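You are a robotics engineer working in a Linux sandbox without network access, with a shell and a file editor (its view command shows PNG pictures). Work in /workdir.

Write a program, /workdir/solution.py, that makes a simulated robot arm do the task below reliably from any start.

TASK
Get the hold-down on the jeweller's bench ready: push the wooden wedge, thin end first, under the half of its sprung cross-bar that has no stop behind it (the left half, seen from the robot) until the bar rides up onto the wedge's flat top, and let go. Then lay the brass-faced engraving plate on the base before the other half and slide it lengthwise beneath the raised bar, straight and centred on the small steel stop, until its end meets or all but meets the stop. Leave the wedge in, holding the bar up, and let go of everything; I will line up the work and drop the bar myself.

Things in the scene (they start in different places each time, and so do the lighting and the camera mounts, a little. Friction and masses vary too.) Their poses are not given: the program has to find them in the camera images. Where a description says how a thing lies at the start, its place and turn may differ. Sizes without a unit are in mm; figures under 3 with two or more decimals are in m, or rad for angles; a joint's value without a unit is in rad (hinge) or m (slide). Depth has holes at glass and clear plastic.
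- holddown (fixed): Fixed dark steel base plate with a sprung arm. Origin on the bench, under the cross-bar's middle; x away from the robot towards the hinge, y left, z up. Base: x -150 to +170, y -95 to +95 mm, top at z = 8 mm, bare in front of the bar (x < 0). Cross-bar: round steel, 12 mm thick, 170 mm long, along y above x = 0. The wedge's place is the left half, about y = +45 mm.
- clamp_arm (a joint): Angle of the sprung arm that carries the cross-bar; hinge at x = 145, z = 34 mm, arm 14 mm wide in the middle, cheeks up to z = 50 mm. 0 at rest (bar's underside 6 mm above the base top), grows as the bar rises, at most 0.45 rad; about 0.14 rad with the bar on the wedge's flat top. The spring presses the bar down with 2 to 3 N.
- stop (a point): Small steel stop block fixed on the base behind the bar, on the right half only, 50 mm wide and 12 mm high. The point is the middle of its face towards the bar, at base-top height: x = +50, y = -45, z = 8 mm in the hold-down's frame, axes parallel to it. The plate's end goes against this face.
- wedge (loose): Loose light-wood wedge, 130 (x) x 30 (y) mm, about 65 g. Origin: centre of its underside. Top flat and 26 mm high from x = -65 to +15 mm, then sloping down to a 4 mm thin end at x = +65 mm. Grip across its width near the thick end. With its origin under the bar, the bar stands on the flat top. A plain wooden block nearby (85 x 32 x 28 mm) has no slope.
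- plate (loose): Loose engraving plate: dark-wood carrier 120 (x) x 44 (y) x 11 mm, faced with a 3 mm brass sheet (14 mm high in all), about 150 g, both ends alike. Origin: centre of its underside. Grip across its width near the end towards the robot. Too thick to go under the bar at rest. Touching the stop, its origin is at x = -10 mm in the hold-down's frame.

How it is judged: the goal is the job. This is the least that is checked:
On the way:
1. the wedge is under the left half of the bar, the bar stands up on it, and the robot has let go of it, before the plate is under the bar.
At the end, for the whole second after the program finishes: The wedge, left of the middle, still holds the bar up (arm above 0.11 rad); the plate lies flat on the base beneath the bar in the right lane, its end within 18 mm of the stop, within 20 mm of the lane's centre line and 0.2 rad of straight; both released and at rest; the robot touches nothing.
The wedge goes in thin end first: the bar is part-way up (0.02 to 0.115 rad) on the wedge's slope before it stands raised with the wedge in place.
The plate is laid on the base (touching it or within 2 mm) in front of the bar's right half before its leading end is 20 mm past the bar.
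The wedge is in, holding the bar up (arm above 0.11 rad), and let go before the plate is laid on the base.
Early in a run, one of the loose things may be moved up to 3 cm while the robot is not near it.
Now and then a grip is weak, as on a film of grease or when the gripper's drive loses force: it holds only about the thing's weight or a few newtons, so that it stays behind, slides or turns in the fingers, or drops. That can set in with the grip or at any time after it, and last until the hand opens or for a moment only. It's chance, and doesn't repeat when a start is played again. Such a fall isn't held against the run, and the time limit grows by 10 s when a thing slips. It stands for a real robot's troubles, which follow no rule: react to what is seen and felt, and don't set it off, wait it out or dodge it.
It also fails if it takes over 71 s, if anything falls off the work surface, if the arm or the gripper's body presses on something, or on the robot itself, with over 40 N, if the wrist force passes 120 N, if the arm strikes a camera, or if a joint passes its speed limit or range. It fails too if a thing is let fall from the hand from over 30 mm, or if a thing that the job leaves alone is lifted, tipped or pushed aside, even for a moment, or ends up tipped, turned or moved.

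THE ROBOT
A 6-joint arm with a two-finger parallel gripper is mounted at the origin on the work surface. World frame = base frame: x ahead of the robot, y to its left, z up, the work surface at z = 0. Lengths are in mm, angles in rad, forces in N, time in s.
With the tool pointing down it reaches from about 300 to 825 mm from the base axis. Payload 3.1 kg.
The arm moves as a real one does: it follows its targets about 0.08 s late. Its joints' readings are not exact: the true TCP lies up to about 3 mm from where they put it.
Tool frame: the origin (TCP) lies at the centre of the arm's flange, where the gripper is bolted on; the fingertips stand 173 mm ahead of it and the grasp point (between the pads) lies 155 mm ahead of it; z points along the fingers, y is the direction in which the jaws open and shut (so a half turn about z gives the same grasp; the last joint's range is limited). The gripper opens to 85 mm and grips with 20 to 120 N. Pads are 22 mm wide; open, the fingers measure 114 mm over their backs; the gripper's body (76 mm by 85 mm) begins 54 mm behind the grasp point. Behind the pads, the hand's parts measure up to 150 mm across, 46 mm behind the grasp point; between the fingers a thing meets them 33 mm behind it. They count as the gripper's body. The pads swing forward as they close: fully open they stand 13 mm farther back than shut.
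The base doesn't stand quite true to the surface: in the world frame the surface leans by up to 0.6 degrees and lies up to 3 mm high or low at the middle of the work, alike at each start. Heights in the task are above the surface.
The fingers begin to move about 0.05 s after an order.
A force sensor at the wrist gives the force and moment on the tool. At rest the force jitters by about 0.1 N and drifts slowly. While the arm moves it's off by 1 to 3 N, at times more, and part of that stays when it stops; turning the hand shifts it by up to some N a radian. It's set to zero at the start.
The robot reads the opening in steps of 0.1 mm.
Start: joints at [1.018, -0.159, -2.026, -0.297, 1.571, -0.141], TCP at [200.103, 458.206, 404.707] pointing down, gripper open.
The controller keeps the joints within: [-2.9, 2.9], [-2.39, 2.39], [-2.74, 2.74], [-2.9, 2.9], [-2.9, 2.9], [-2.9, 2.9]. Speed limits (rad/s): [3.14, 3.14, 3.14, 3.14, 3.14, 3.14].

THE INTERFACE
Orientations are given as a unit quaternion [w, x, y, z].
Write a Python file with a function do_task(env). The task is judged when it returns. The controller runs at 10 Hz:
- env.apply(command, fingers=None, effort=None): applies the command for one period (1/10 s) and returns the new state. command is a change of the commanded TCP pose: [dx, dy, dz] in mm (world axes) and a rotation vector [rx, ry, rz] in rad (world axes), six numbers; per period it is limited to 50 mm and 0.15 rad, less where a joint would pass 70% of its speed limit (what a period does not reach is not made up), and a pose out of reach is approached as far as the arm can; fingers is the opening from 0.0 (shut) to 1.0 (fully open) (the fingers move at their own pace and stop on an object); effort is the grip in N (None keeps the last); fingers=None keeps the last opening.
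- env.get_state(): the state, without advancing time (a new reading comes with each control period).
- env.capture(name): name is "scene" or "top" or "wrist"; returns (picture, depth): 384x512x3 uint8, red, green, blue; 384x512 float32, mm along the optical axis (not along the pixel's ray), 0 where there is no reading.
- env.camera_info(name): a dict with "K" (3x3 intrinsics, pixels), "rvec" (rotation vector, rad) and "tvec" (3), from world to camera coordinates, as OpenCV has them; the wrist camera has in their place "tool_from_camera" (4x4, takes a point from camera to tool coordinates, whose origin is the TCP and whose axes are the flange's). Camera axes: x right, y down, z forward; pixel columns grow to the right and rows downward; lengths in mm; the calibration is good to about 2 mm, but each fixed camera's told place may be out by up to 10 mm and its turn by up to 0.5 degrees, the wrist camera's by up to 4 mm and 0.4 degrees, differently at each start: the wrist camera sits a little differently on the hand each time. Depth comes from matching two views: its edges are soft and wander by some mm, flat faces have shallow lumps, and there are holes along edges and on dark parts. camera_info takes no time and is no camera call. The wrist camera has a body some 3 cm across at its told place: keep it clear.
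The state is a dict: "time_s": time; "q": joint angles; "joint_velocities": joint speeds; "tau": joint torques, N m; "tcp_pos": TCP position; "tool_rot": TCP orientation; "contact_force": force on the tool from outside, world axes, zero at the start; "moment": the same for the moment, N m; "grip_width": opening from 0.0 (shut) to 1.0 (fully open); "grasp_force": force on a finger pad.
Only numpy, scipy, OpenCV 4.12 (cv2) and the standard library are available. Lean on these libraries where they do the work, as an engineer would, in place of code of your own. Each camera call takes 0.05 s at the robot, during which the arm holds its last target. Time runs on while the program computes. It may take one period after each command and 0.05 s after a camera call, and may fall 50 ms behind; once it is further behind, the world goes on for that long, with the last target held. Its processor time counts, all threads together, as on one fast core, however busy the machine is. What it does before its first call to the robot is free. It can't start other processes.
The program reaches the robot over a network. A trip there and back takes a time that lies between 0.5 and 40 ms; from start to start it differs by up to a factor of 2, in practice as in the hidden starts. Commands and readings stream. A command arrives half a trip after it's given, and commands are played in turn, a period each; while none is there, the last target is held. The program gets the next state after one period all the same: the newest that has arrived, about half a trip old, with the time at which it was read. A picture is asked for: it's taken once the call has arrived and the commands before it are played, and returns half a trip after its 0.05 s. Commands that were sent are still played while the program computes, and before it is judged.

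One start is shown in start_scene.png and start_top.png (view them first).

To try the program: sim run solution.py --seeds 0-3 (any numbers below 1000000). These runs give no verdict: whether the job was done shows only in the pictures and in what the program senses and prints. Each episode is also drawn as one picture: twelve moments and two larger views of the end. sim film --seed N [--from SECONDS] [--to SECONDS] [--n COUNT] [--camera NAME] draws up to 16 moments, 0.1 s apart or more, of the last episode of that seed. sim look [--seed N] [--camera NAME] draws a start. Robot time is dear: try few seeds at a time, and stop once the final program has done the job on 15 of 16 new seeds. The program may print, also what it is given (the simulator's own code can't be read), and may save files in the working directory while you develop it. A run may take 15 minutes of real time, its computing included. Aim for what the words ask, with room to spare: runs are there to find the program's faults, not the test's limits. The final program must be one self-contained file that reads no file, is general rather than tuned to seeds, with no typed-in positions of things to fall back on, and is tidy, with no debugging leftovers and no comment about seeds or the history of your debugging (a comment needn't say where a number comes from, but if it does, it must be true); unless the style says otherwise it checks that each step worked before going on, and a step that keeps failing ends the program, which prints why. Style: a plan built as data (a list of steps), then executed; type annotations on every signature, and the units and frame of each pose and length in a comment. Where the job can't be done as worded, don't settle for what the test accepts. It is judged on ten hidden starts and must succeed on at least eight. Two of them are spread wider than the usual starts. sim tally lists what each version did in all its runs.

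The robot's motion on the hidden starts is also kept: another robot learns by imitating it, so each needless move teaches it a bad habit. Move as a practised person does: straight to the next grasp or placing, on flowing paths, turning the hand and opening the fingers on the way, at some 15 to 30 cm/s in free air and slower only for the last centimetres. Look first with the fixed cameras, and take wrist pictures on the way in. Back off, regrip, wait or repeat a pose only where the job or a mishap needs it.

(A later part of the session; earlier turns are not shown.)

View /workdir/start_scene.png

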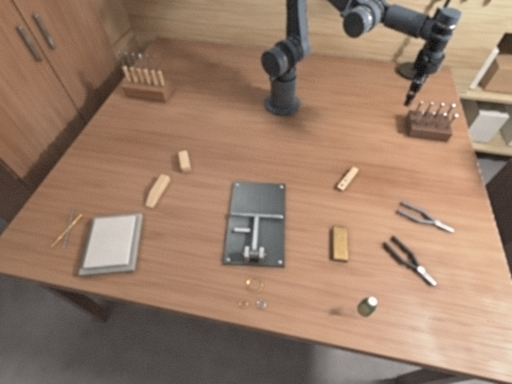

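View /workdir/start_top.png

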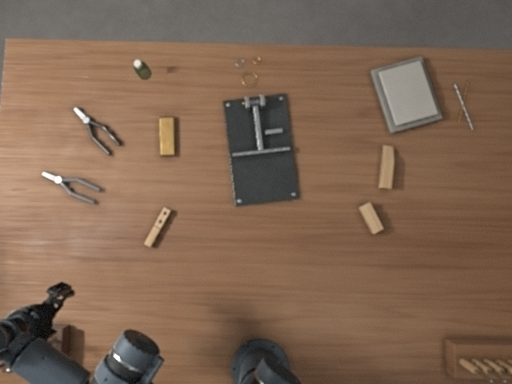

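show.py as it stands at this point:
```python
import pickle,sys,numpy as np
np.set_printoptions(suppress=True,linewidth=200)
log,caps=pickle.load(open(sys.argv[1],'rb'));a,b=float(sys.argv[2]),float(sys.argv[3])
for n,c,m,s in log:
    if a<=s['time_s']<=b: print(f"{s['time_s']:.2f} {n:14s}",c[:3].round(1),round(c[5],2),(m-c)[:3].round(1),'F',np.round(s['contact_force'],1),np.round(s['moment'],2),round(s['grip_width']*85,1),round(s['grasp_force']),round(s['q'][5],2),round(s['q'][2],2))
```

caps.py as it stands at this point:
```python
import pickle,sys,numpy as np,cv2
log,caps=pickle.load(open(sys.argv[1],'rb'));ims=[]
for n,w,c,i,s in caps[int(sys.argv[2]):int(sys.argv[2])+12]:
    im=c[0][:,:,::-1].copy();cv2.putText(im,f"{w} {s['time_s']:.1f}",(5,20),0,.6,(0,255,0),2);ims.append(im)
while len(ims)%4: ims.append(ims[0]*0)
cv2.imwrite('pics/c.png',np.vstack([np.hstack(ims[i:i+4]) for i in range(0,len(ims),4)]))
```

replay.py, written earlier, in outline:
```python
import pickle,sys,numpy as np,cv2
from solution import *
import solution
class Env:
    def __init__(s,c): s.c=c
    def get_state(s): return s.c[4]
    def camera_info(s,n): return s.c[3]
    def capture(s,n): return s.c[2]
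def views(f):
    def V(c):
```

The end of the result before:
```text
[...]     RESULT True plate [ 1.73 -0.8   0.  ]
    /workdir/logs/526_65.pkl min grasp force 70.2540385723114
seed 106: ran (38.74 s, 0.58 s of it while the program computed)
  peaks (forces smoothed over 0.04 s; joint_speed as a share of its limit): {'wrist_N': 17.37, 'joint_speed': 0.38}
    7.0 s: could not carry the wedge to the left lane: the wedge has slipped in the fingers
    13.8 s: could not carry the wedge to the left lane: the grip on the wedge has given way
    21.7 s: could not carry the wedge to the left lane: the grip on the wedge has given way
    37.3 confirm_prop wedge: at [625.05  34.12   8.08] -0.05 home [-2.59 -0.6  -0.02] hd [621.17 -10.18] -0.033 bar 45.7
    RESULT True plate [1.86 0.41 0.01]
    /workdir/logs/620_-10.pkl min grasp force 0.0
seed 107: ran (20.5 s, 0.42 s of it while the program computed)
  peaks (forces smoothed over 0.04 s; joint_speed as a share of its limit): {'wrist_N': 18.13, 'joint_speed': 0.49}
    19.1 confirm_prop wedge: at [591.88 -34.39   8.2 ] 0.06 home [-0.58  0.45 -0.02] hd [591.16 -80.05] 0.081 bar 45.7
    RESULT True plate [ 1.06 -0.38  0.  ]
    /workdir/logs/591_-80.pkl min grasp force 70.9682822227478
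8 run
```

```bash
cd /workdir; python3 show.py logs/524_-122.pkl 19.4 25 | cut -c1-125; echo; python3 show.py logs/526_65.pkl 0 18 | awk '{f=$0; sub(/.*F \[/,"",f); sub(/\].*/,"",f); split(f,a," "); if (a[1]^2+a[2]^2+a[3]^2>150) print}' | cut -c1-125; echo; python3 show.py logs/620_-10.pkl 5 24 | awk 'NR%2==0' | cut -c1-125; python3 caps.py logs/620_-10.pkl 2; cp pics/c.png pics/c2.png; python3 caps.py logs/524_-122.pkl 11
```

View /workdir/pics/c.png

View /workdir/pics/c2.png

```text
19.43 grip plate     [ 336.3 -283.4   14.1] 0.1 [ 2.8 -0.5  2.6] F [-10.9   7.7  27.1] [2.27 2.02 0.15] 42.0 75 -0.96 -2.47
19.53 carry plate    [ 336.4 -283.4   17.3] 0.1 [ 2.7 -0.4 -0.5] F [-4.9  2.2 12.3] [0.87 0.77 0.01] 42.0 73 -0.96 -2.47
19.63 carry plate    [ 336.4 -283.3   26.7] 0.1 [ 0.9  0.9 -8.4] F [-1.3 -0.7 -3. ] [-0.    0.12 -0.04] 41.9 71 -0.96 -2.48
19.73 carry plate    [ 336.6 -283.2   42.3] 0.1 [ -1.    0.  -14.3] F [-3.7 -2.9 -2.9] [-0.34  0.44 -0.07] 41.9 71 -0.96 -2.4
19.89 carry plate    [ 337.6 -282.1   60.5] 0.1 [ -2.8   2.4 -18. ] F [-1.3 -0.5 -4.1] [ 0.06  0.2  -0.02] 41.9 71 -0.96 -2.4
19.99 carry plate    [ 342.5 -276.2   71.3] 0.1 [ -5.5  -2.5 -12.9] F [ 0.7 -1.5 -0.3] [-0.03 -0.   -0.04] 41.9 71 -0.95 -2.4
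20.09 carry plate    [ 352.  -264.6   75.2] 0.1 [-9.1 -7.4 -7.1] F [-0.1 -1.  -1. ] [-0.09  0.08 -0.05] 41.9 71 -0.93 -2.46
20.19 carry plate    [ 365.3 -248.3   75. ] 0.11 [-12.3 -11.2  -3.6] F [-0.7 -0.9 -1.1] [-0.09  0.1  -0.04] 41.9 71 -0.9 -2.4
20.29 carry plate    [ 379.  -231.6   74.8] 0.11 [-13.1 -11.9  -2.3] F [-0.2 -1.6 -3.3] [-0.02  0.09 -0.05] 41.9 71 -0.85 -2.
20.39 carry plate    [ 392.8 -214.8   74.5] 0.11 [-12.6 -12.5  -1. ] F [ 1.2 -1.1 -1.3] [-0.03  0.09 -0.03] 41.9 71 -0.81 -2.
20.49 carry plate    [ 406.1 -198.5   73.8] 0.12 [-12.5 -12.2  -0.6] F [-0.3 -1.7 -1.4] [-0.05  0.08 -0.03] 41.9 71 -0.76 -2.
20.59 carry plate    [ 415.4 -187.1   68. ] 0.12 [-9.5 -7.2  2.6] F [ 0.1 -1.6 -0.4] [-0.03  0.03 -0.03] 41.9 71 -0.72 -2.42
20.69 carry plate    [ 419.2 -182.4   57.3] 0.12 [-3.2  3.   6.3] F [3.1 5.3 0.4] [ 0.65 -0.37  0.01] 41.9 71 -0.7 -2.42
20.79 carry plate    [ 419.4 -182.1   49.5] 0.12 [-1.2  5.4  4.3] F [-1.  -0.5 -2.4] [-0.01  0.09 -0.03] 41.9 71 -0.69 -2.42
20.95 lay plate      [ 420.5 -178.7   43.2] 0.1 [0.6 0.5 5. ] F [-0.2 -1.5 -0.3] [-0.09  0.04 -0.05] 41.9 71 -0.68 -2.42
21.05 lay plate      [ 420.8 -177.7   35.9] 0.1 [ 1.9 -0.4  7.4] F [-0.6 -1.1 -1.1] [-0.01  0.05 -0.02] 41.9 71 -0.66 -2.42
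21.15 lay plate      [ 420.7 -177.8   29.5] 0.1 [1.8 0.3 6.6] F [-0.7 -0.6 -1.5] [-0.01  0.08 -0.05] 41.9 71 -0.65 -2.42
21.25 lay plate      [ 420.7 -177.8   25.8] 0.1 [1.3 0.5 4. ] F [-0.4 -0.6 -2.3] [-0.04  0.1  -0.04] 41.9 71 -0.65 -2.43
21.35 lay plate      [ 420.6 -177.8   25. ] 0.1 [0.8 0.7 1.2] F [-0.8 -1.1 -1.9] [-0.03  0.11 -0.03] 41.9 71 -0.65 -2.43
21.45 lay plate      [ 420.6 -177.8   24.3] 0.1 [1.  0.8 1.1] F [-0.5 -1.3 -1.4] [-0.03  0.09 -0.03] 41.9 71 -0.65 -2.43
21.55 lay plate      [ 420.6 -177.8   23.5] 0.1 [0.8 1.  1. ] F [-0.6 -0.7 -1.6] [-0.01  0.1  -0.05] 41.9 71 -0.65 -2.43
21.65 lay plate      [ 420.6 -177.9   22.8] 0.1 [0.8 1.  1.1] F [-6.1  1.9  7.3] [0.71 1.15 0.05] 41.9 75 -0.65 -2.43
21.75 slide plate    [ 424.  -177.4   23.2] 0.1 [-2.4  0.5  0.5] F [-18.3   6.2  27.1] [1.89 3.58 0.25] 41.9 82 -0.65 -2.43
21.85 slide plate    [ 430.8 -177.1   24.3] 0.1 [-7.9 -0.2 -0.5] F [-32.2   9.9  37.6] [2.65 6.15 0.55] 41.9 86 -0.65 -2.42
21.95 slide plate    [ 430.8 -177.1   24.3] 0.1 [-3.6 -1.3 -0.7] F [ 0.1 -0.9 -1. ] [-0.03 -0.05 -0.05] 46.6 0 -0.64 -2.41
22.05 slide plate    [ 430.8 -177.1   24.3] 0.1 [-2.7 -1.5 -0.8] F [-0.8 -0.6 -0.5] [-0.04  0.05 -0.03] 61.0 0 -0.64 -2.41
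22.15 slide plate    [ 430.8 -177.1   24.3] 0.1 [-1.9 -1.1 -0.6] F [-0.9 -0.8  0.1] [-0.03  0.05 -0.05] 69.9 0 -0.64 -2.4
22.38 grip plate     [ 434.1 -178.2   25.1] 0.11 [-2.9  0.9 -1.1] F [-1.5 -0.5 -0.6] [-0.03  0.07 -0.05] 70.0 0 -0.64 -2.4
22.48 grip plate     [ 440.7 -180.3   24.2] 0.13 [-5.   1.8  0.5] F [-1.1 -0.6  0.5] [-0.02  0.05 -0.05] 70.0 0 -0.64 -2.38
22.57 grip plate     [ 441.5 -180.6   20.9] 0.13 [-0.4  0.3  2.9] F [ 1.  -0.9  0.6] [-0.04 -0.03 -0.02] 70.0 0 -0.65 -2.36
22.68 grip plate     [ 441.5 -180.6   20.9] 0.13 [-1.2  0.8 -1.1] F [-1.2 -0.7 -0.8] [-0.    0.06 -0.04] 65.4 0 -0.66 -2.36
22.77 grip plate     [ 441.5 -180.6   20.9] 0.13 [ 1.  -0.7  1.3] F [-8.8  5.6 23. ] [1.01 1.8  0.03] 51.0 12 -0.66 -2.36
22.88 grip plate     [ 441.5 -180.6   20.9] 0.13 [2.8 0.1 2.8] F [-19.8   6.2  41.3] [2.28 3.84 0.29] 42.1 79 -0.66 -2.36
22.98 grip plate     [ 441.5 -180.6   20.9] 0.13 [2.9 0.1 2.8] F [-21.1   6.8  42.5] [2.4  4.08 0.37] 42.1 79 -0.66 -2.36
23.07 slide plate    [ 444.4 -179.3   22.2] 0.13 [ 0.  -1.2  1.6] F [-27.9   7.5  43. ] [2.45 5.36 0.47] 42.1 79 -0.66 -2.36
23.18 slide plate    [ 450.5 -176.7   24.2] 0.12 [-5.7 -3.9 -0.4] F [-41.9  12.4  52.1] [3.58 7.75 0.8 ] 42.1 80 -0.66 -2.35
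23.27 slide plate    [ 457.2 -174.8   24.6] 0.12 [-6.  -3.5 -0.3] F [-0.4 -0.9 -1.4] [-0.02 -0.01 -0.03] 41.9 71 -0.64 -2.33
23.38 slide plate    [ 464.1 -174.6   24.4] 0.12 [-5.5 -0.3  0. ] F [-1.1 -1.7 -1.2] [-0.02  0.04 -0.04] 41.9 71 -0.63 -2.32
23.48 slide plate    [ 471.2 -175.3   24.2] 0.12 [-5.3  0.8  0.1] F [-0.9 -1.1 -1. ] [-0.04  0.03 -0.02] 41.9 71 -0.62 -2.29
23.57 slide plate    [ 478.  -174.4   23.9] 0.12 [-5.1 -0.5  0.2] F [-1.  -0.7 -0.4] [-0.04 -0.   -0.03] 41.9 71 -0.61 -2.27
23.68 slide plate    [ 484.7 -172.9   23.7] 0.12 [-5.4 -2.1  0.3] F [-2.1 -0.5  0.2] [-0.04  0.11 -0.05] 41.9 71 -0.61 -2.25
23.77 slide plate    [ 491.4 -171.4   23.5] 0.12 [-5.9 -3.5  0.5] F [-8.4  0.6  8.8] [0.46 1.43 0.14] 41.9 75 -0.6 -2.23
23.88 slide plate    [ 496.3 -170.1   23.6] 0.12 [-4.  -2.5  0.3] F [-5.9  1.3  9.2] [0.46 1.21 0.17] 41.9 76 -0.59 -2.22
23.98 slide plate    [ 497.4 -170.7   23.8] 0.12 [-1.4 -1.   0.3] F [-0.9 -0.8  1.7] [ 0.03  0.07 -0.03] 41.9 72 -0.58 -2.21
24.07 slide plate    [ 498.2 -170.8   23.7] 0.12 [-1.  -1.1  0.3] F [-3.7 -0.4  4.3] [0.2  0.51 0.03] 41.9 73 -0.58 -2.2
24.18 slide plate    [ 499.  -170.5   23.7] 0.12 [-1.1 -1.5  0.3] F [-5.9 -0.   6.2] [0.29 0.94 0.07] 41.9 74 -0.58 -2.2
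24.27 slide plate    [ 499.7 -170.2   23.8] 0.12 [-1.3 -1.8  0.2] F [-9.8 -0.2  8.5] [0.36 1.57 0.08] 41.9 75 -0.58 -2.2
24.38 release plate  [ 499.7 -170.2   23.8] 0.12 [-1.  -1.2 -0.5] F [-0.4 -0.6 -1.6] [-0.    0.02 -0.03] 46.5 0 -0.58 -2.2
24.48 release plate  [ 499.7 -170.2   23.8] 0.12 [-0.4 -0.8 -0.2] F [-1.1 -1.1 -0.2] [-0.03  0.04 -0.03] 61.0 0 -0.58 -2.19
24.57 release plate  [ 499.7 -170.2   23.8] 0.12 [-0.2 -0.5 -0.2] F [-1.  -1.  -0.4] [-0.02  0.05 -0.04] 66.0 0 -0.58 -2.19
24.74 withdraw plate [ 499.8 -170.2   27.4] 0.12 [-0.7  0.  -4.3] F [-0.8 -0.5  0.3] [-0.02  0.01 -0.05] 66.0 0 -0.58 -2.19
24.84 withdraw plate [ 499.9 -170.1   37.9] 0.12 [ -2.1   0.6 -12.1] F [-1.5  0.1 -0.7] [-0.02  0.04 -0.02] 66.0 0 -0.58 -2.1
24.94 withdraw plate [ 500.  -169.9   55.3] 0.12 [ -1.8   0.4 -16.9] F [-0.3 -0.3 -0.7] [-0.02  0.04 -0.05] 66.0 0 -0.58 -2.1

6.00 slide wedge    [402.2 114.5  22.5] -0.06 [-2.   0.1  0.8] F [-2.3 -2.3 16.9] [ 0.01  0.74 -0.06] 29.1 72 0.17 -2.55
11.18 grip plate     [ 523.3 -362.2   14.8] 0.1 [ 1.4 -1.8  2.8] F [-3.   2.3 15. ] [0.93 0.97 0.03] 42.0 73 -0.82 -1.82
11.28 grip plate     [ 523.3 -362.2   14.8] 0.1 [ 1.4 -1.8  2.8] F [-5.6  3.9 20.4] [1.37 1.51 0.04] 42.0 74 -0.82 -1.82
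11.38 carry plate    [ 523.3 -362.2   18.4] 0.1 [ 1.4 -1.8 -0.8] F [-2.8  1.7 15.6] [0.93 0.99 0.01] 42.0 73 -0.82 -1.82
14.69 slide plate    [416.7  24.8  21.5] -0.05 [-2.8  0.2  0.6] F [-15.3  -3.4  27.2] [0.15 3.33 0.22] 41.9 83 -0.05 -2.56
14.79 slide plate    [423.5  24.6  22.6] -0.05 [-7.5  0.6 -0.5] F [-19.1  -3.4  26.3] [0.14 4.11 0.37] 41.9 84 -0.05 -2.55
14.89 slide plate    [430.3  24.3  23.1] -0.05 [-8.3  1.2 -0.9] F [-9.3 -2.7 12.1] [0.25 2.22 0.21] 41.9 77 -0.05 -2.53

5.19 grip wedge     [ 610.2 -339.4   22.3] -3.47 [ 0.2 -0.6  0.6] F [-1.4 -1.8  0.4] [-0.02  0.02 -0.06] 46.2 0 2.86 -1.58
5.39 grip wedge     [ 610.2 -339.4   22.3] -3.47 [ 0.6 -0.5  1. ] F [-1.  -2.1  1.3] [-0.03 -0.01 -0.06] 28.5 73 2.86 -1.58
5.59 carry wedge    [ 610.3 -339.3   25.8] -3.47 [ 0.5 -0.5 -2.6] F [-1.8 -2.1  2. ] [-0.    0.17 -0.05] 28.5 73 2.86 -1.58
5.79 carry wedge    [ 610.3 -338.5   52.3] -3.46 [ -2.    0.8 -18.9] F [-1.4 -2.5 -0.6] [-0.03  0.01 -0.07] 28.5 73 2.86 -1.5
6.05 carry wedge    [ 607. -327.   68.] -3.36 [ 2.3 -6.4 -3.5] F [-1.3 -3.3  0.4] [-0.09 -0.01 -0.06] 28.5 73 2.81 -1.59
6.25 carry wedge    [ 600.  -303.8   67.9] -3.14 [ 2.  -9.1 -1.6] F [-0.1 -2.9 -0.8] [-0.05  0.02 -0.04] 28.5 73 2.65 -1.65
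6.45 carry wedge    [ 592.5 -279.3   67.7] -2.91 [ 2.3 -9.2 -1.2] F [-0.9 -3.5 -0.8] [-0.05  0.01 -0.03] 28.5 73 2.45 -1.72
6.65 carry wedge    [ 585.1 -254.8   67.5] -2.69 [ 2.3 -9.2 -1. ] F [-1.6 -3.5  0.6] [-0.05  0.   -0.05] 28.5 73 2.25 -1.78
6.91 carry wedge    [ 577.6 -230.2   67.3] -2.46 [ 3.6 -4.8 -0.8] F [-1.3 -3.   0.3] [-0.03 -0.05 -0.05] 28.3 75 2.04 -1.84
7.17 carry wedge    [ 579.8 -237.5   67.4] -2.53 [-1.2  9.6 -0.7] F [-1.5 -3.7 -1.5] [-0.01  0.05 -0.05] 28.3 75 2.0 -1.86
7.37 carry wedge    [ 583.4 -249.2   67.5] -2.64 [-0.7  9.1  2.6] F [-0.4 -2.6  0.7] [-0.05  0.01 -0.03] 28.3 75 2.09 -1.84
7.57 carry wedge    [ 586.9 -261.    67.7] -2.75 [-0.7  9.2  2.6] F [-0.7 -2.5 -1. ] [-0.03 -0.   -0.05] 28.3 75 2.18 -1.81
7.77 carry wedge    [ 590.5 -272.8   67.8] -2.86 [-0.6  9.2  2.6] F [-0.5 -2.7 -0.5] [-0.03  0.   -0.05] 28.3 75 2.28 -1.78
7.97 carry wedge    [ 594.  -284.6   67.9] -2.97 [-0.5  9.3  2.6] F [-1.8 -2.1 -0.7] [-0.04  0.   -0.06] 28.3 75 2.38 -1.75
8.17 carry wedge    [ 597.6 -296.4   68. ] -3.08 [-0.4  9.3  2.6] F [-1.1 -1.9 -0.2] [-0.05  0.01 -0.05] 28.3 75 2.47 -1.72
8.37 carry wedge    [ 599.1 -301.6   60.3] -3.12 [-0.6  4.1  5.3] F [-0.1 -2.4 -1.1] [-0.05 -0.01 -0.06] 28.3 75 2.54 -1.7
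8.57 carry wedge    [ 599.1 -301.7   55.8] -3.12 [-1.4 -0.2  2. ] F [-1.1 -2.7 -1.3] [-0.01 -0.02 -0.06] 28.3 75 2.55 -1.69
8.77 carry wedge    [ 599.  -301.8   51.8] -3.12 [-0.9 -0.9  1.6] F [-1.2 -2.8 -0.2] [-0.04  0.   -0.05] 28.3 75 2.56 -1.69
8.97 carry wedge    [ 599.  -301.8   47.8] -3.12 [-0.5 -1.   1.7] F [-1.3 -2.1 -0.8] [-0.04  0.01 -0.05] 28.3 75 2.56 -1.69
9.17 carry wedge    [ 599.  -301.9   43.9] -3.12 [-0.  -1.1  2. ] F [-1.3 -2.7 -0.2] [-0.04  0.   -0.04] 28.3 75 2.56 -1.69
9.37 carry wedge    [ 599.  -301.9   39.9] -3.12 [ 0.4 -1.1  2.4] F [-1.3 -2.6 -0.4] [-0.03  0.   -0.05] 28.3 75 2.56 -1.69
9.57 carry wedge    [ 599.  -301.9   35.9] -3.12 [ 0.6 -1.2  2.7] F [-1.5 -2.4 -0.3] [-0.04  0.01 -0.06] 28.3 75 2.56 -1.69
9.77 carry wedge    [ 598.9 -302.    31.9] -3.12 [ 0.9 -1.3  2.9] F [-1.  -2.2 -0.7] [-0.03  0.   -0.05] 28.3 75 2.56 -1.69
9.97 carry wedge    [ 598.9 -302.    27.9] -3.12 [ 1.3 -1.8  4.4] F [-1.6 -1.7  9.2] [ 0.17  1.15 -0.15] 28.3 76 2.56 -1.69
10.17 carry wedge    [ 598.9 -302.1   24. ] -3.12 [ 2.1 -1.4  5.2] F [ 1.2 -2.2  9.7] [-0.04  0.74 -0.05] 28.3 77 2.56 -1.69
10.37 carry wedge    [ 598.9 -302.1   22.9] -3.12 [ 1.7 -0.8  2.6] F [-1.  -3.3  0.5] [-0.02  0.02 -0.06] 33.1 0 2.55 -1.69
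10.57 carry wedge    [ 598.9 -302.1   22.9] -3.12 [ 0.6 -0.   0.4] F [-1.1 -2.7 -0.1] [-0.04  0.02 -0.05] 55.9 0 2.55 -1.7
10.88 grip wedge     [ 599.5 -302.9   22.9] -3.12 [-0.7  1.3 -1.2] F [-1.  -3.1 -0.5] [-0.05  0.04 -0.07] 51.3 0 2.55 -1.7
11.08 grip wedge     [ 599.5 -302.9   22.9] -3.12 [-0.8  1.2 -1.2] F [-0.7 -3.6  1.6] [-0.08 -0.09 -0.05] 28.6 71 2.55 -1.7
11.28 carry wedge    [ 599.6 -302.9   26.4] -3.12 [-0.9  1.1 -4.8] F [-0.3 -2.9  1.2] [-0.09 -0.11 -0.06] 28.6 71 2.55 -1.69
11.48 carry wedge    [ 599.6 -302.    52.8] -3.11 [ -2.2   1.  -18.6] F [-0.5 -1.8 -1.6] [-0.02  0.01 -0.07] 28.6 71 2.55 -1.
11.74 carry wedge    [ 596.2 -290.5   68.5] -3.01 [ 3.8 -9.1 -0.9] F [-1.1 -3.2  1.2] [-0.09 -0.03 -0.06] 28.6 71 2.5 -1.69
11.94 carry wedge    [ 589.2 -267.3   68.4] -2.8 [  3.5 -12.    1. ] F [-0.9 -3.1 -0.8] [-0.04  0.   -0.05] 28.6 71 2.34 -1.7
12.14 carry wedge    [ 581.7 -242.8   68.2] -2.57 [  3.8 -12.    1.2] F [-0.4 -3.2 -0.3] [-0.05  0.01 -0.04] 28.6 71 2.14 -1.
12.34 carry wedge    [ 574.2 -218.3   67.9] -2.34 [  4.  -11.9   1.4] F [-0.8 -3.3 -1.3] [-0.06  0.01 -0.06] 28.6 71 1.95 -1.
12.54 carry wedge    [ 566.7 -193.7   67.7] -2.12 [  4.1 -11.9   1.5] F [-0.7 -3.9  0.3] [-0.04 -0.01 -0.04] 28.6 71 1.75 -1.
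12.74 carry wedge    [ 559.2 -169.2   67.5] -1.89 [  4.3 -11.9   1.7] F [ 0.5 -2.8  0.7] [-0.03  0.01 -0.02] 28.6 71 1.56 -1.
12.94 carry wedge    [ 551.8 -144.6   67.2] -1.66 [  4.4 -11.8   1.8] F [ 0.6 -3.2 -0.7] [-0.03  0.   -0.01] 28.6 71 1.36 -2.
13.14 carry wedge    [ 544.3 -120.1   67. ] -1.44 [  4.6 -11.8   1.9] F [ 1.5 -3.4  0.1] [-0.03 -0.01 -0.01] 28.6 71 1.17 -2.
13.34 carry wedge    [536.8 -95.5  66.8] -1.21 [  4.7 -11.7   2. ] F [ 0.7 -3.1 -0.5] [-0.03 -0.02  0.01] 28.6 71 0.98 -2.1
13.54 carry wedge    [529.3 -71.   66.5] -0.98 [  4.9 -11.7   2.1] F [ 3.  -2.4  0.8] [-0.03 -0.02  0.02] 28.6 71 0.8 -2.14
13.74 carry wedge    [521.8 -46.5  66.3] -0.76 [  5.  -11.6   2.1] F [ 1.  -2.9 -0. ] [-0.04 -0.01  0.02] 28.6 69 0.61 -2.18
13.94 carry wedge    [518.7 -36.1  66.2] -0.66 [2.2 2.  2. ] F [ 1.9 -0.8 -0.3] [ 0.01 -0.01  0.03] 29.5 23 0.46 -2.2
14.14 carry wedge    [522.1 -47.2  66.3] -0.76 [-1.3  7.5  1.9] F [ 2.7 -2.5 -0.6] [-0.04  0.    0.02] 29.5 22 0.51 -2.2
14.34 carry wedge    [525.7 -59.   66.4] -0.87 [-1.3  7.2  2.7] F [ 1.8 -1.5  0.4] [-0.02  0.    0.04] 29.5 22 0.59 -2.19
14.54 carry wedge    [529.3 -70.8  66.6] -0.98 [-1.   7.2  3. ] F [ 1.8 -2.5 -1.1] [-0.03 -0.01  0.02] 29.5 22 0.68 -2.18
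14.74 carry wedge    [532.9 -82.5  66.7] -1.09 [-0.9  7.2  3. ] F [ 1.9 -2.6 -0.4] [-0.04 -0.02  0.02] 29.5 22 0.77 -2.16
14.94 carry wedge    [536.4 -94.3  66.8] -1.2 [-0.8  7.2  3. ] F [ 1.2 -2.4  0.4] [-0.03 -0.01 -0.  ] 29.5 22 0.86 -2.14
15.14 carry wedge    [ 540.  -106.1   66.9] -1.31 [-0.8  7.2  3. ] F [ 0.5 -2.2 -1.2] [-0.04  0.01  0.01] 29.5 22 0.95 -2.12
15.34 carry wedge    [ 543.6 -117.8   67. ] -1.42 [-0.8  7.2  3.1] F [ 2.  -2.8 -0.3] [-0.03 -0.    0.  ] 29.5 22 1.04 -2.1
15.54 carry wedge    [ 547.2 -129.6   67.1] -1.53 [-0.7  7.2  3.1] F [ 1.1 -3.6 -1.4] [-0.03 -0.02  0.  ] 29.5 22 1.13 -2.08
15.74 carry wedge    [ 550.8 -141.4   67.3] -1.63 [-0.7  7.1  3.1] F [ 0.3 -3.6  0.5] [-0.02 -0.01 -0.01] 29.5 22 1.22 -2.06
15.94 carry wedge    [ 554.4 -153.2   67.4] -1.74 [-0.7  7.1  3.1] F [ 0.5 -3.4 -0.1] [-0.02 -0.   -0.01] 29.5 22 1.31 -2.04
16.14 carry wedge    [ 558.  -164.9   67.5] -1.85 [-0.7  7.1  3.1] F [ 1.8 -3.9 -0.6] [-0.04 -0.01 -0.02] 29.5 22 1.41 -2.02
16.34 carry wedge    [ 561.6 -176.7   67.6] -1.96 [-0.6  7.1  3.1] F [ 0.3 -3.7 -1.8] [-0.05  0.   -0.  ] 29.5 22 1.5 -2.0
16.54 carry wedge    [ 565.2 -188.5   67.7] -2.07 [-0.6  7.1  3.1] F [-0.1 -2.6 -0.6] [-0.02 -0.   -0.03] 29.5 22 1.59 -1.97
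16.74 carry wedge    [ 568.7 -200.2   67.9] -2.18 [-0.6  7.1  3.1] F [-0.3 -3.6 -0.4] [-0.06  0.02 -0.02] 29.5 22 1.68 -1.95
16.94 carry wedge    [ 572.3 -212.    68. ] -2.29 [-0.5  7.1  3.1] F [ 0.4 -3.2 -0.3] [-0.05 -0.   -0.04] 29.5 22 1.78 -1.92
17.14 carry wedge    [ 575.9 -223.8   68.1] -2.39 [-0.5  7.1  3.1] F [ 0.5 -3.6 -0. ] [-0.04 -0.   -0.02] 29.5 22 1.87 -1.9
17.34 carry wedge    [ 579.5 -235.5   68.2] -2.5 [-0.5  7.1  3.1] F [-0.3 -2.9  0.1] [-0.04  0.01 -0.04] 29.5 22 1.97 -1.87
17.54 carry wedge    [ 583.1 -247.3   68.3] -2.61 [-0.5  7.1  3.1] F [-0.7 -3.7 -1.5] [-0.03 -0.02 -0.05] 29.5 22 2.06 -1.84
17.74 carry wedge    [ 586.7 -259.1   68.4] -2.72 [-0.4  7.1  3.1] F [ 0.1 -3.  -0.7] [-0.03  0.01 -0.04] 29.5 22 2.16 -1.81
17.94 carry wedge    [ 590.3 -270.9   68.6] -2.83 [-0.4  7.2  3.1] F [-0.9 -3.2 -0.1] [-0.03  0.02 -0.05] 29.5 22 2.25 -1.78
18.14 carry wedge    [ 593.9 -282.6   68.7] -2.94 [-0.4  7.1  3.1] F [-1.3 -3.  -0.7] [-0.03 -0.   -0.04] 29.5 22 2.35 -1.75
18.34 carry wedge    [ 597.5 -294.4   68.8] -3.05 [-0.4  7.1  3.1] F [-1.  -2.7 -0.1] [-0.05  0.03 -0.05] 29.5 23 2.44 -1.72
18.54 carry wedge    [ 599.8 -302.2   62.8] -3.12 [0.3 3.6 7.3] F [-0.8 -2.5  0.8] [-0.01 -0.03 -0.03] 29.5 23 2.53 -1.69
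18.74 carry wedge    [ 599.8 -302.5   57.6] -3.12 [-1.3  0.   2.1] F [-1.3 -2.  -0.5] [-0.03  0.   -0.06] 29.5 23 2.55 -1.69
18.94 carry wedge    [ 599.8 -302.6   53.7] -3.12 [-0.5 -0.3  1.7] F [-1.8 -2.5 -0.4] [-0.03  0.   -0.05] 29.5 23 2.55 -1.69
19.14 carry wedge    [ 599.7 -302.6   49.7] -3.12 [-0.1 -0.6  1.9] F [-1.3 -2.7 -0.1] [-0.05 -0.   -0.05] 29.5 23 2.55 -1.69
19.34 carry wedge    [ 599.7 -302.6   45.8] -3.12 [ 0.3 -0.8  2.2] F [-1.6 -2.3 -1. ] [-0.03  0.01 -0.05] 29.5 23 2.55 -1.69
19.54 carry wedge    [ 599.7 -302.7   41.8] -3.12 [ 0.7 -1.   2.6] F [-1.5 -2.7 -0.6] [-0.04  0.01 -0.06] 29.5 23 2.55 -1.69
19.74 carry wedge    [ 599.6 -302.7   37.9] -3.12 [ 1.1 -0.9  2.9] F [-1.7 -3.  -0.4] [-0.03  0.02 -0.06] 29.5 23 2.55 -1.69
19.94 carry wedge    [ 599.6 -302.8   33.9] -3.12 [ 0.7 -0.6  2.4] F [-1.4 -2.5 -0.1] [-0.03  0.   -0.06] 29.5 23 2.55 -1.69
20.14 carry wedge    [ 599.6 -302.8   30. ] -3.12 [ 0.2 -0.2  1.8] F [-1.5 -2.6 -0.4] [-0.04  0.01 -0.06] 29.5 23 2.55 -1.69
20.34 carry wedge    [ 599.6 -302.9   26. ] -3.12 [ 0.1 -0.   1.6] F [-1.6 -2.6 -0.8] [-0.03  0.03 -0.05] 29.5 23 2.55 -1.69
20.54 carry wedge    [ 599.5 -302.9   23. ] -3.12 [-0.   0.1  0.8] F [-1.2 -2.5 -0.4] [-0.02  0.03 -0.06] 29.5 23 2.55 -1.69
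20.74 carry wedge    [ 599.5 -302.9   23. ] -3.12 [0.2 0.  0.2] F [-1.4 -2.6  0.1] [-0.03  0.02 -0.05] 48.8 0 2.55 -1.69
21.06 grip wedge     [ 600.1 -302.5   22.7] -3.12 [-0.4 -0.4  0.4] F [-1.3 -2.5  0.1] [-0.04  0.03 -0.07] 55.9 0 2.55 -1.69
21.26 grip wedge     [ 600.1 -302.5   22.7] -3.12 [-0.6 -0.3 -0.3] F [-1.2 -2.5  0.1] [-0.02  0.02 -0.05] 36.6 0 2.55 -1.69
21.46 grip wedge     [ 600.1 -302.5   22.7] -3.12 [-0.4 -0.4 -0.1] F [-1.1 -2.7  2. ] [-0.06  0.04 -0.04] 28.5 72 2.55 -1.69
21.66 carry wedge    [ 600.2 -302.3   36.5] -3.12 [ -2.3   0.6 -13.7] F [-1.9 -2.4 -1.8] [-0.03  0.03 -0.06] 29.8 3 2.55 -1.6
21.86 carry wedge    [ 600.1 -302.4   29.6] -3.12 [-1.6  0.2  1.4] F [-2.  -1.9 -1.3] [ 0.01  0.05 -0.04] 29.8 2 2.55 -1.69
22.06 carry wedge    [ 600.1 -302.5   25.3] -3.12 [-0.5 -0.1  3.1] F [-1.9 -2.6  0.3] [-0.    0.03 -0.06] 29.8 2 2.55 -1.69
22.26 carry wedge    [ 600.1 -302.5   22.7] -3.12 [-0.6 -0.   1. ] F [-1.6 -3.3  0.5] [-0.07  0.01 -0.07] 29.8 2 2.55 -1.69
22.46 carry wedge    [ 600.1 -302.5   22.7] -3.12 [-0.3  0.7 -0.4] F [-1.2 -2.8  0.3] [-0.04  0.01 -0.05] 49.1 0 2.55 -1.69
22.73 grip wedge     [ 599.6 -301.9   23.1] -3.11 [ 0.6 -0.2 -0.5] F [-1.5 -2.8  0.3] [-0.03  0.   -0.05] 55.9 0 2.55 -1.69
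22.93 grip wedge     [ 599.2 -301.4   22.8] -3.11 [ 1.5 -1.   0.4] F [-1.6 -2.6  0.2] [-0.04  0.01 -0.04] 51.3 0 2.54 -1.69
23.12 grip wedge     [ 599.2 -301.4   22.8] -3.11 [ 1.5 -0.9  0.5] F [-0.2 -3.1  1.7] [-0.06 -0.05 -0.06] 28.5 71 2.54 -1.69
23.32 carry wedge    [ 599.2 -301.4   26.3] -3.11 [ 0.9 -0.6 -2.9] F [-1.4 -3.1  1.2] [-0.06 -0.02 -0.04] 28.5 71 2.54 -1.69
23.52 carry wedge    [ 599.3 -300.5   52.6] -3.11 [ -0.8   0.2 -15. ] F [-0.9 -3.3 -1.2] [-0.07  0.01 -0.05] 28.5 71 2.54 -1.
23.79 carry wedge    [ 596.  -289.2   68.5] -3.0 [ 2.9 -6.4 -2.3] F [-0.9 -4.2  1.2] [-0.09 -0.02 -0.06] 28.5 71 2.49 -1.7
23.99 carry wedge    [ 588.9 -266.1   68.4] -2.79 [ 2.5 -9.3 -0.4] F [-0.5 -2.1 -0.7] [-0.03  0.   -0.06] 28.5 71 2.34 -1.75
```

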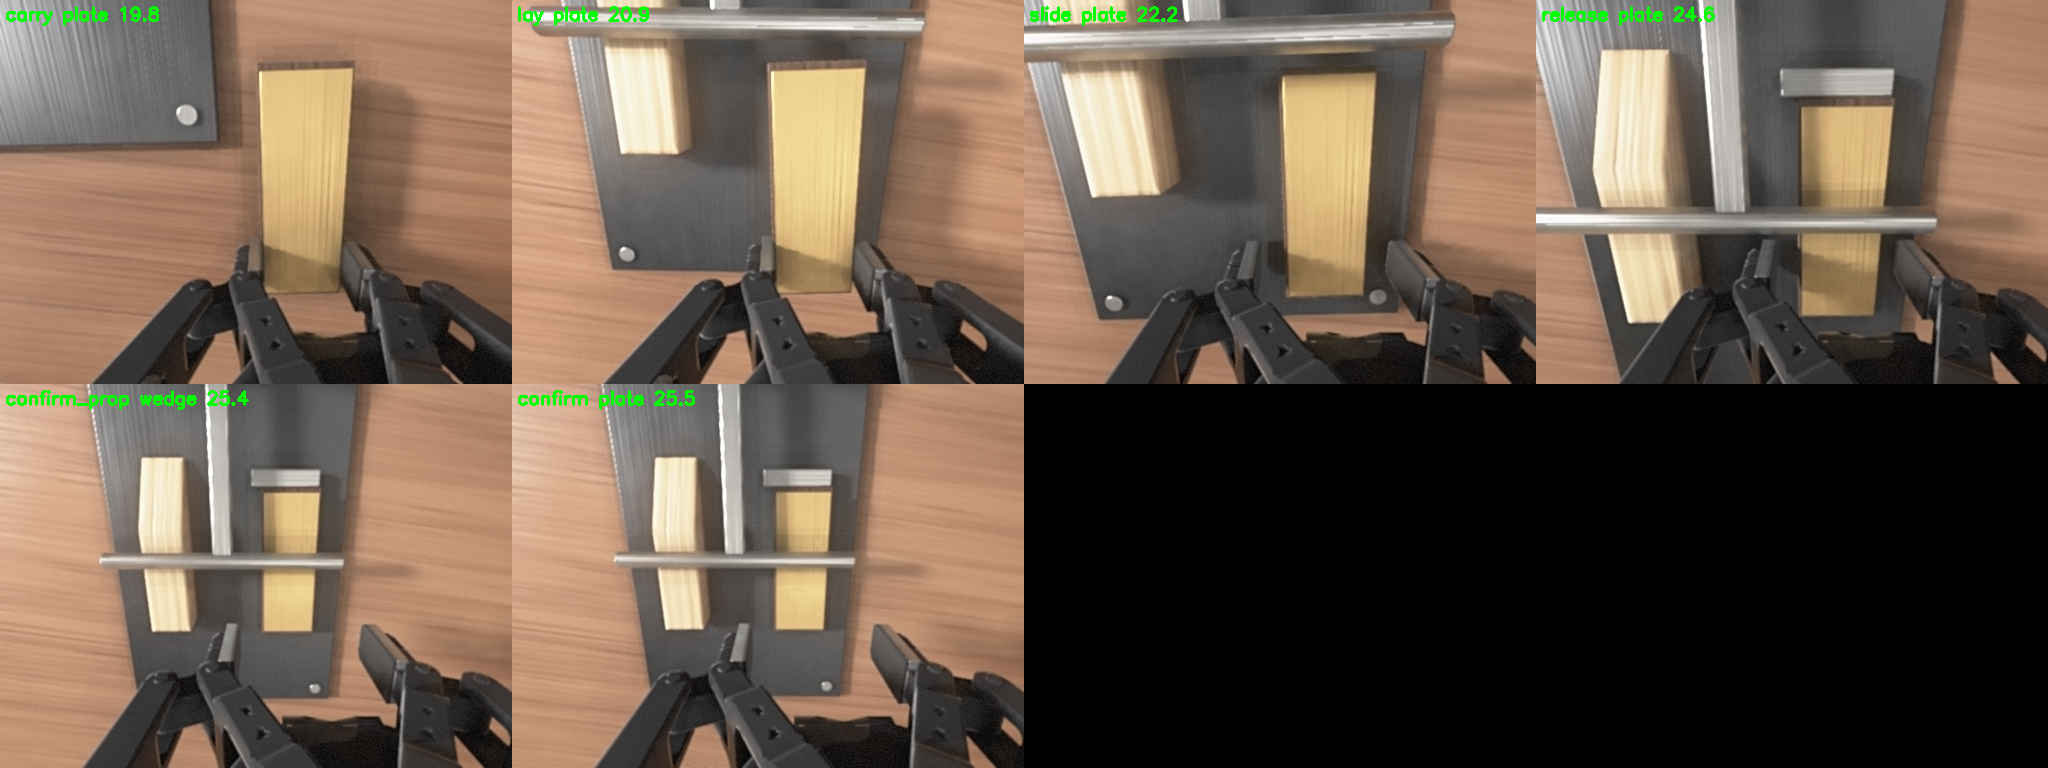

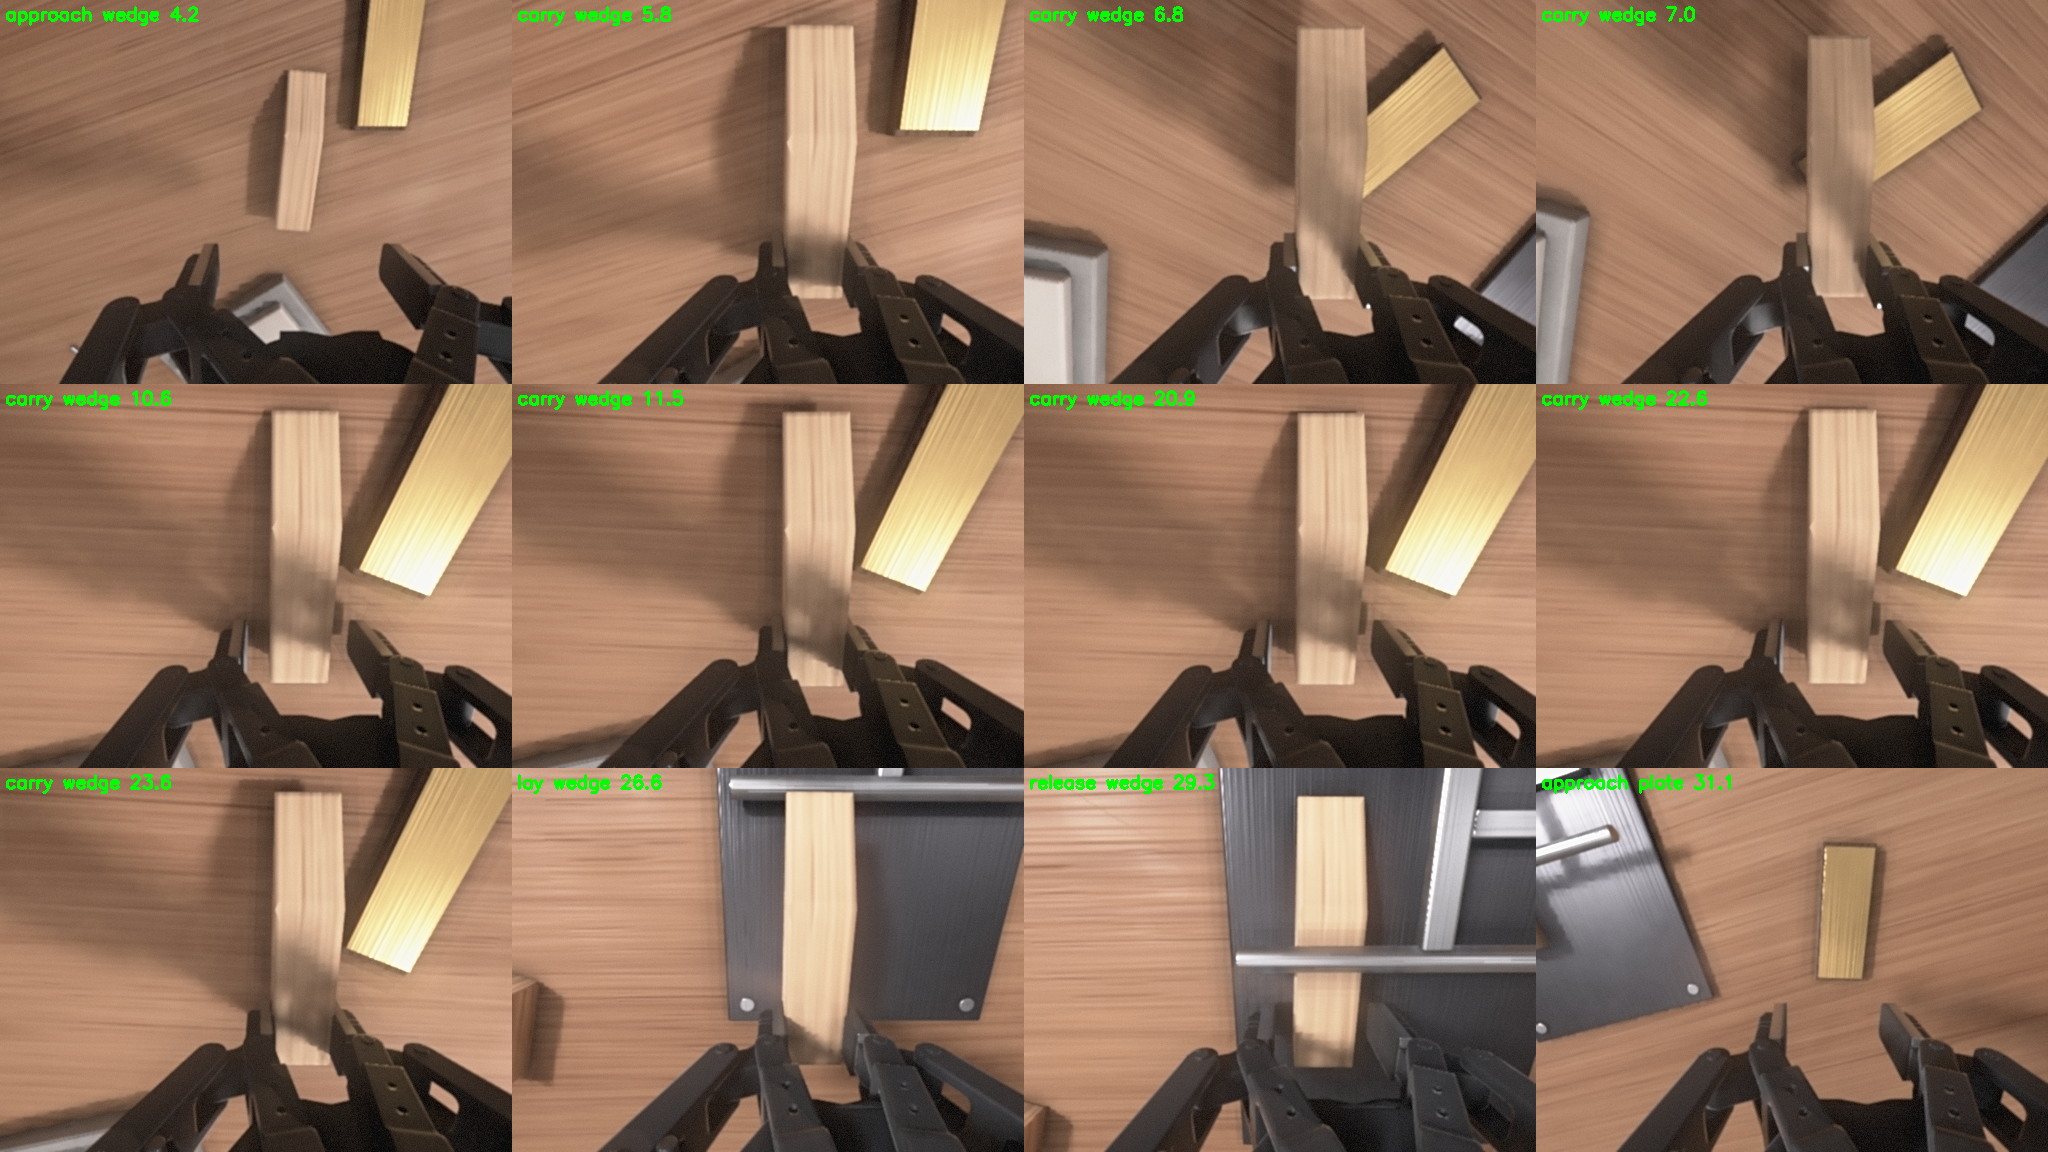

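```bash
cd /workdir; cat > cal.py <<'E'
import glob,pickle,numpy as np,cv2
from replay import *
R=[];ims=[]
for f in sorted(glob.glob('logs/*.pkl')):
    log,caps=pickle.load(open(f,'rb'));c=caps[0]
    r=Robot(Env(c));r.calibrate_wrist_camera();sh=r.camera_shift.copy();r.camera_shift=np.zeros(3)
    v,tool=r.look_wrist(flat_pose(600,0,0));z=(v.bench@np.array([200,457,0,1]))[2]
    P=camera_points(c[2][1],c[3]['K'],1);P=moved(c[3]['tool_from_camera'],P[P[...,2]>0])
    Q=P+[sh[0],sh[1],0];b=Q[(abs(Q[:,0])<9)&(abs(abs(Q[:,1])-42.7)<1.2)&(Q[:,2]>110)&(Q[:,2]<175)]
    w=[round(l[3]['grip_width']*85,1) for l in log if l[0]=='lay plate'][:1]
    print(f[5:],sh,'table raw %.1f corrected %.1f'%(z,z-sh[2]),'p95 %.1f'%(np.percentile(b[:,2],95)+z),w)
    if f[5:] in('524_-122.pkl','526_65.pkl','543_65.pkl'):
        im=np.zeros((400,1000,3),np.uint8)
        for a in P[P[:,2]<200]:
            y=int((a[2]-90)*4)
            if 0<=y<400:
                x=int(a[1]*4+320)
                if 0<=x<640: im[y,x]=255
                x=int(a[0]*4+800)
                if 640<=x<1000 and abs(abs(a[1])-43)<5: im[y,x]=(0,255,0) if a[1]>0 else (0,0,255)
        ims.append(im)
cv2.imwrite('pics/f.png',np.vstack(ims))
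E
python3 cal.py
```

View /workdir/pics/f.png

```text
462_-74.pkl [ 2.88 -1.17 -0.73] table raw -8.5 corrected -7.8 p95 148.4 [41.6]
491_30.pkl [-1.82  0.57 -3.98] table raw -10.8 corrected -6.8 p95 149.2 [41.6]
505_50.pkl [-0.76 -0.3   1.5 ] table raw -5.1 corrected -6.6 p95 149.5 [41.7]
506_47.pkl [-0.45  1.    0.86] table raw -6.1 corrected -6.9 p95 149.1 [41.7]
506_50.pkl [-0.76 -0.3   1.5 ] table raw -5.1 corrected -6.6 p95 149.5 [41.6]
507_47.pkl [-0.45  1.    0.86] table raw -6.1 corrected -6.9 p95 149.1 [41.3]
517_149.pkl [-1.83  0.06  2.19] table raw -4.7 corrected -6.9 p95 149.2 [41.7]
521_-46.pkl [ 1.79 -0.67  3.28] table raw -4.2 corrected -7.5 p95 149.8 [41.4]
523_-46.pkl [ 1.79 -0.67  3.28] table raw -4.2 corrected -7.5 p95 149.8 [41.9]
524_-122.pkl [1.12 2.24 4.  ] table raw -6.5 corrected -10.5 p95 142.5 [41.9]
526_-18.pkl [ 0.89 -0.32  1.64] table raw -5.0 corrected -6.7 p95 150.0 [41.6]
526_65.pkl [-1.21  0.72  4.  ] table raw -7.1 corrected -11.1 p95 150.1 [41.9]
529_-19.pkl [1.32 0.63 2.7 ] table raw -3.6 corrected -6.3 p95 150.3 [41.6]
537_48.pkl [-0.36 -1.4   3.28] table raw -4.6 corrected -7.9 p95 149.5 [41.7]
539_-74.pkl [-2.87  0.62  2.89] table raw -3.6 corrected -6.5 p95 149.8 [41.7]
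540_-40.pkl [ 1.94  2.14 -2.44] table raw -9.5 corrected -7.1 p95 149.1 [41.6]
541_124.pkl [1.04 2.48 0.66] table raw -5.8 corrected -6.4 p95 149.6 [41.7]
541_40.pkl [-0.2  -1.72  1.59] table raw -6.9 corrected -8.5 p95 148.7 [41.7]
543_65.pkl [ 1.61 -1.45  1.32] table raw -5.9 corrected -7.2 p95 149.9 [41.6]
551_-41.pkl [-1.23  3.31  2.07] table raw -4.5 corrected -6.6 p95 149.1 [41.7]
552_-117.pkl [ 1.36 -1.1   1.01] table raw -6.4 corrected -7.4 p95 149.4 [41.6]
556_36.pkl [0.44 1.23 1.3 ] table raw -5.6 corrected -6.9 p95 149.5 [41.7]
556_44.pkl [-1.2 -0.2 -3.4] table raw -10.2 corrected -6.8 p95 149.5 [41.6]
557_44.pkl [-1.2 -0.2 -3.4] table raw -10.2 corrected -6.8 p95 149.5 [41.6]
561_-19.pkl [ 2.33 -0.59  0.2 ] table raw -6.3 corrected -6.5 p95 150.2 [41.7]
574_101.pkl [-3.13 -1.13 -1.45] table raw -8.8 corrected -7.3 p95 148.9 [41.6]
575_-87.pkl [2.12 0.32 0.69] table raw -6.7 corrected -7.4 p95 149.1 [41.6]
575_101.pkl [-3.13 -1.13 -1.45] table raw -8.8 corrected -7.3 p95 148.9 [41.6]
579_40.pkl [ 0.73  1.8  -0.24] table raw -7.0 corrected -6.8 p95 149.4 [41.6]
589_42.pkl [1.44 1.06 1.06] table raw -5.7 corrected -6.7 p95 149.5 [41.6]
591_-80.pkl [-0.51 -1.13 -1.62] table raw -8.2 corrected -6.6 p95 150.1 [41.6]
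610_76.pkl [-0.43 -1.97  2.68] table raw -4.9 corrected -7.6 p95 149.7 [41.7]
620_-10.pkl [-0.84 -0.59  1.44] table raw -5.1 corrected -6.5 p95 150.3 [41.6]
```

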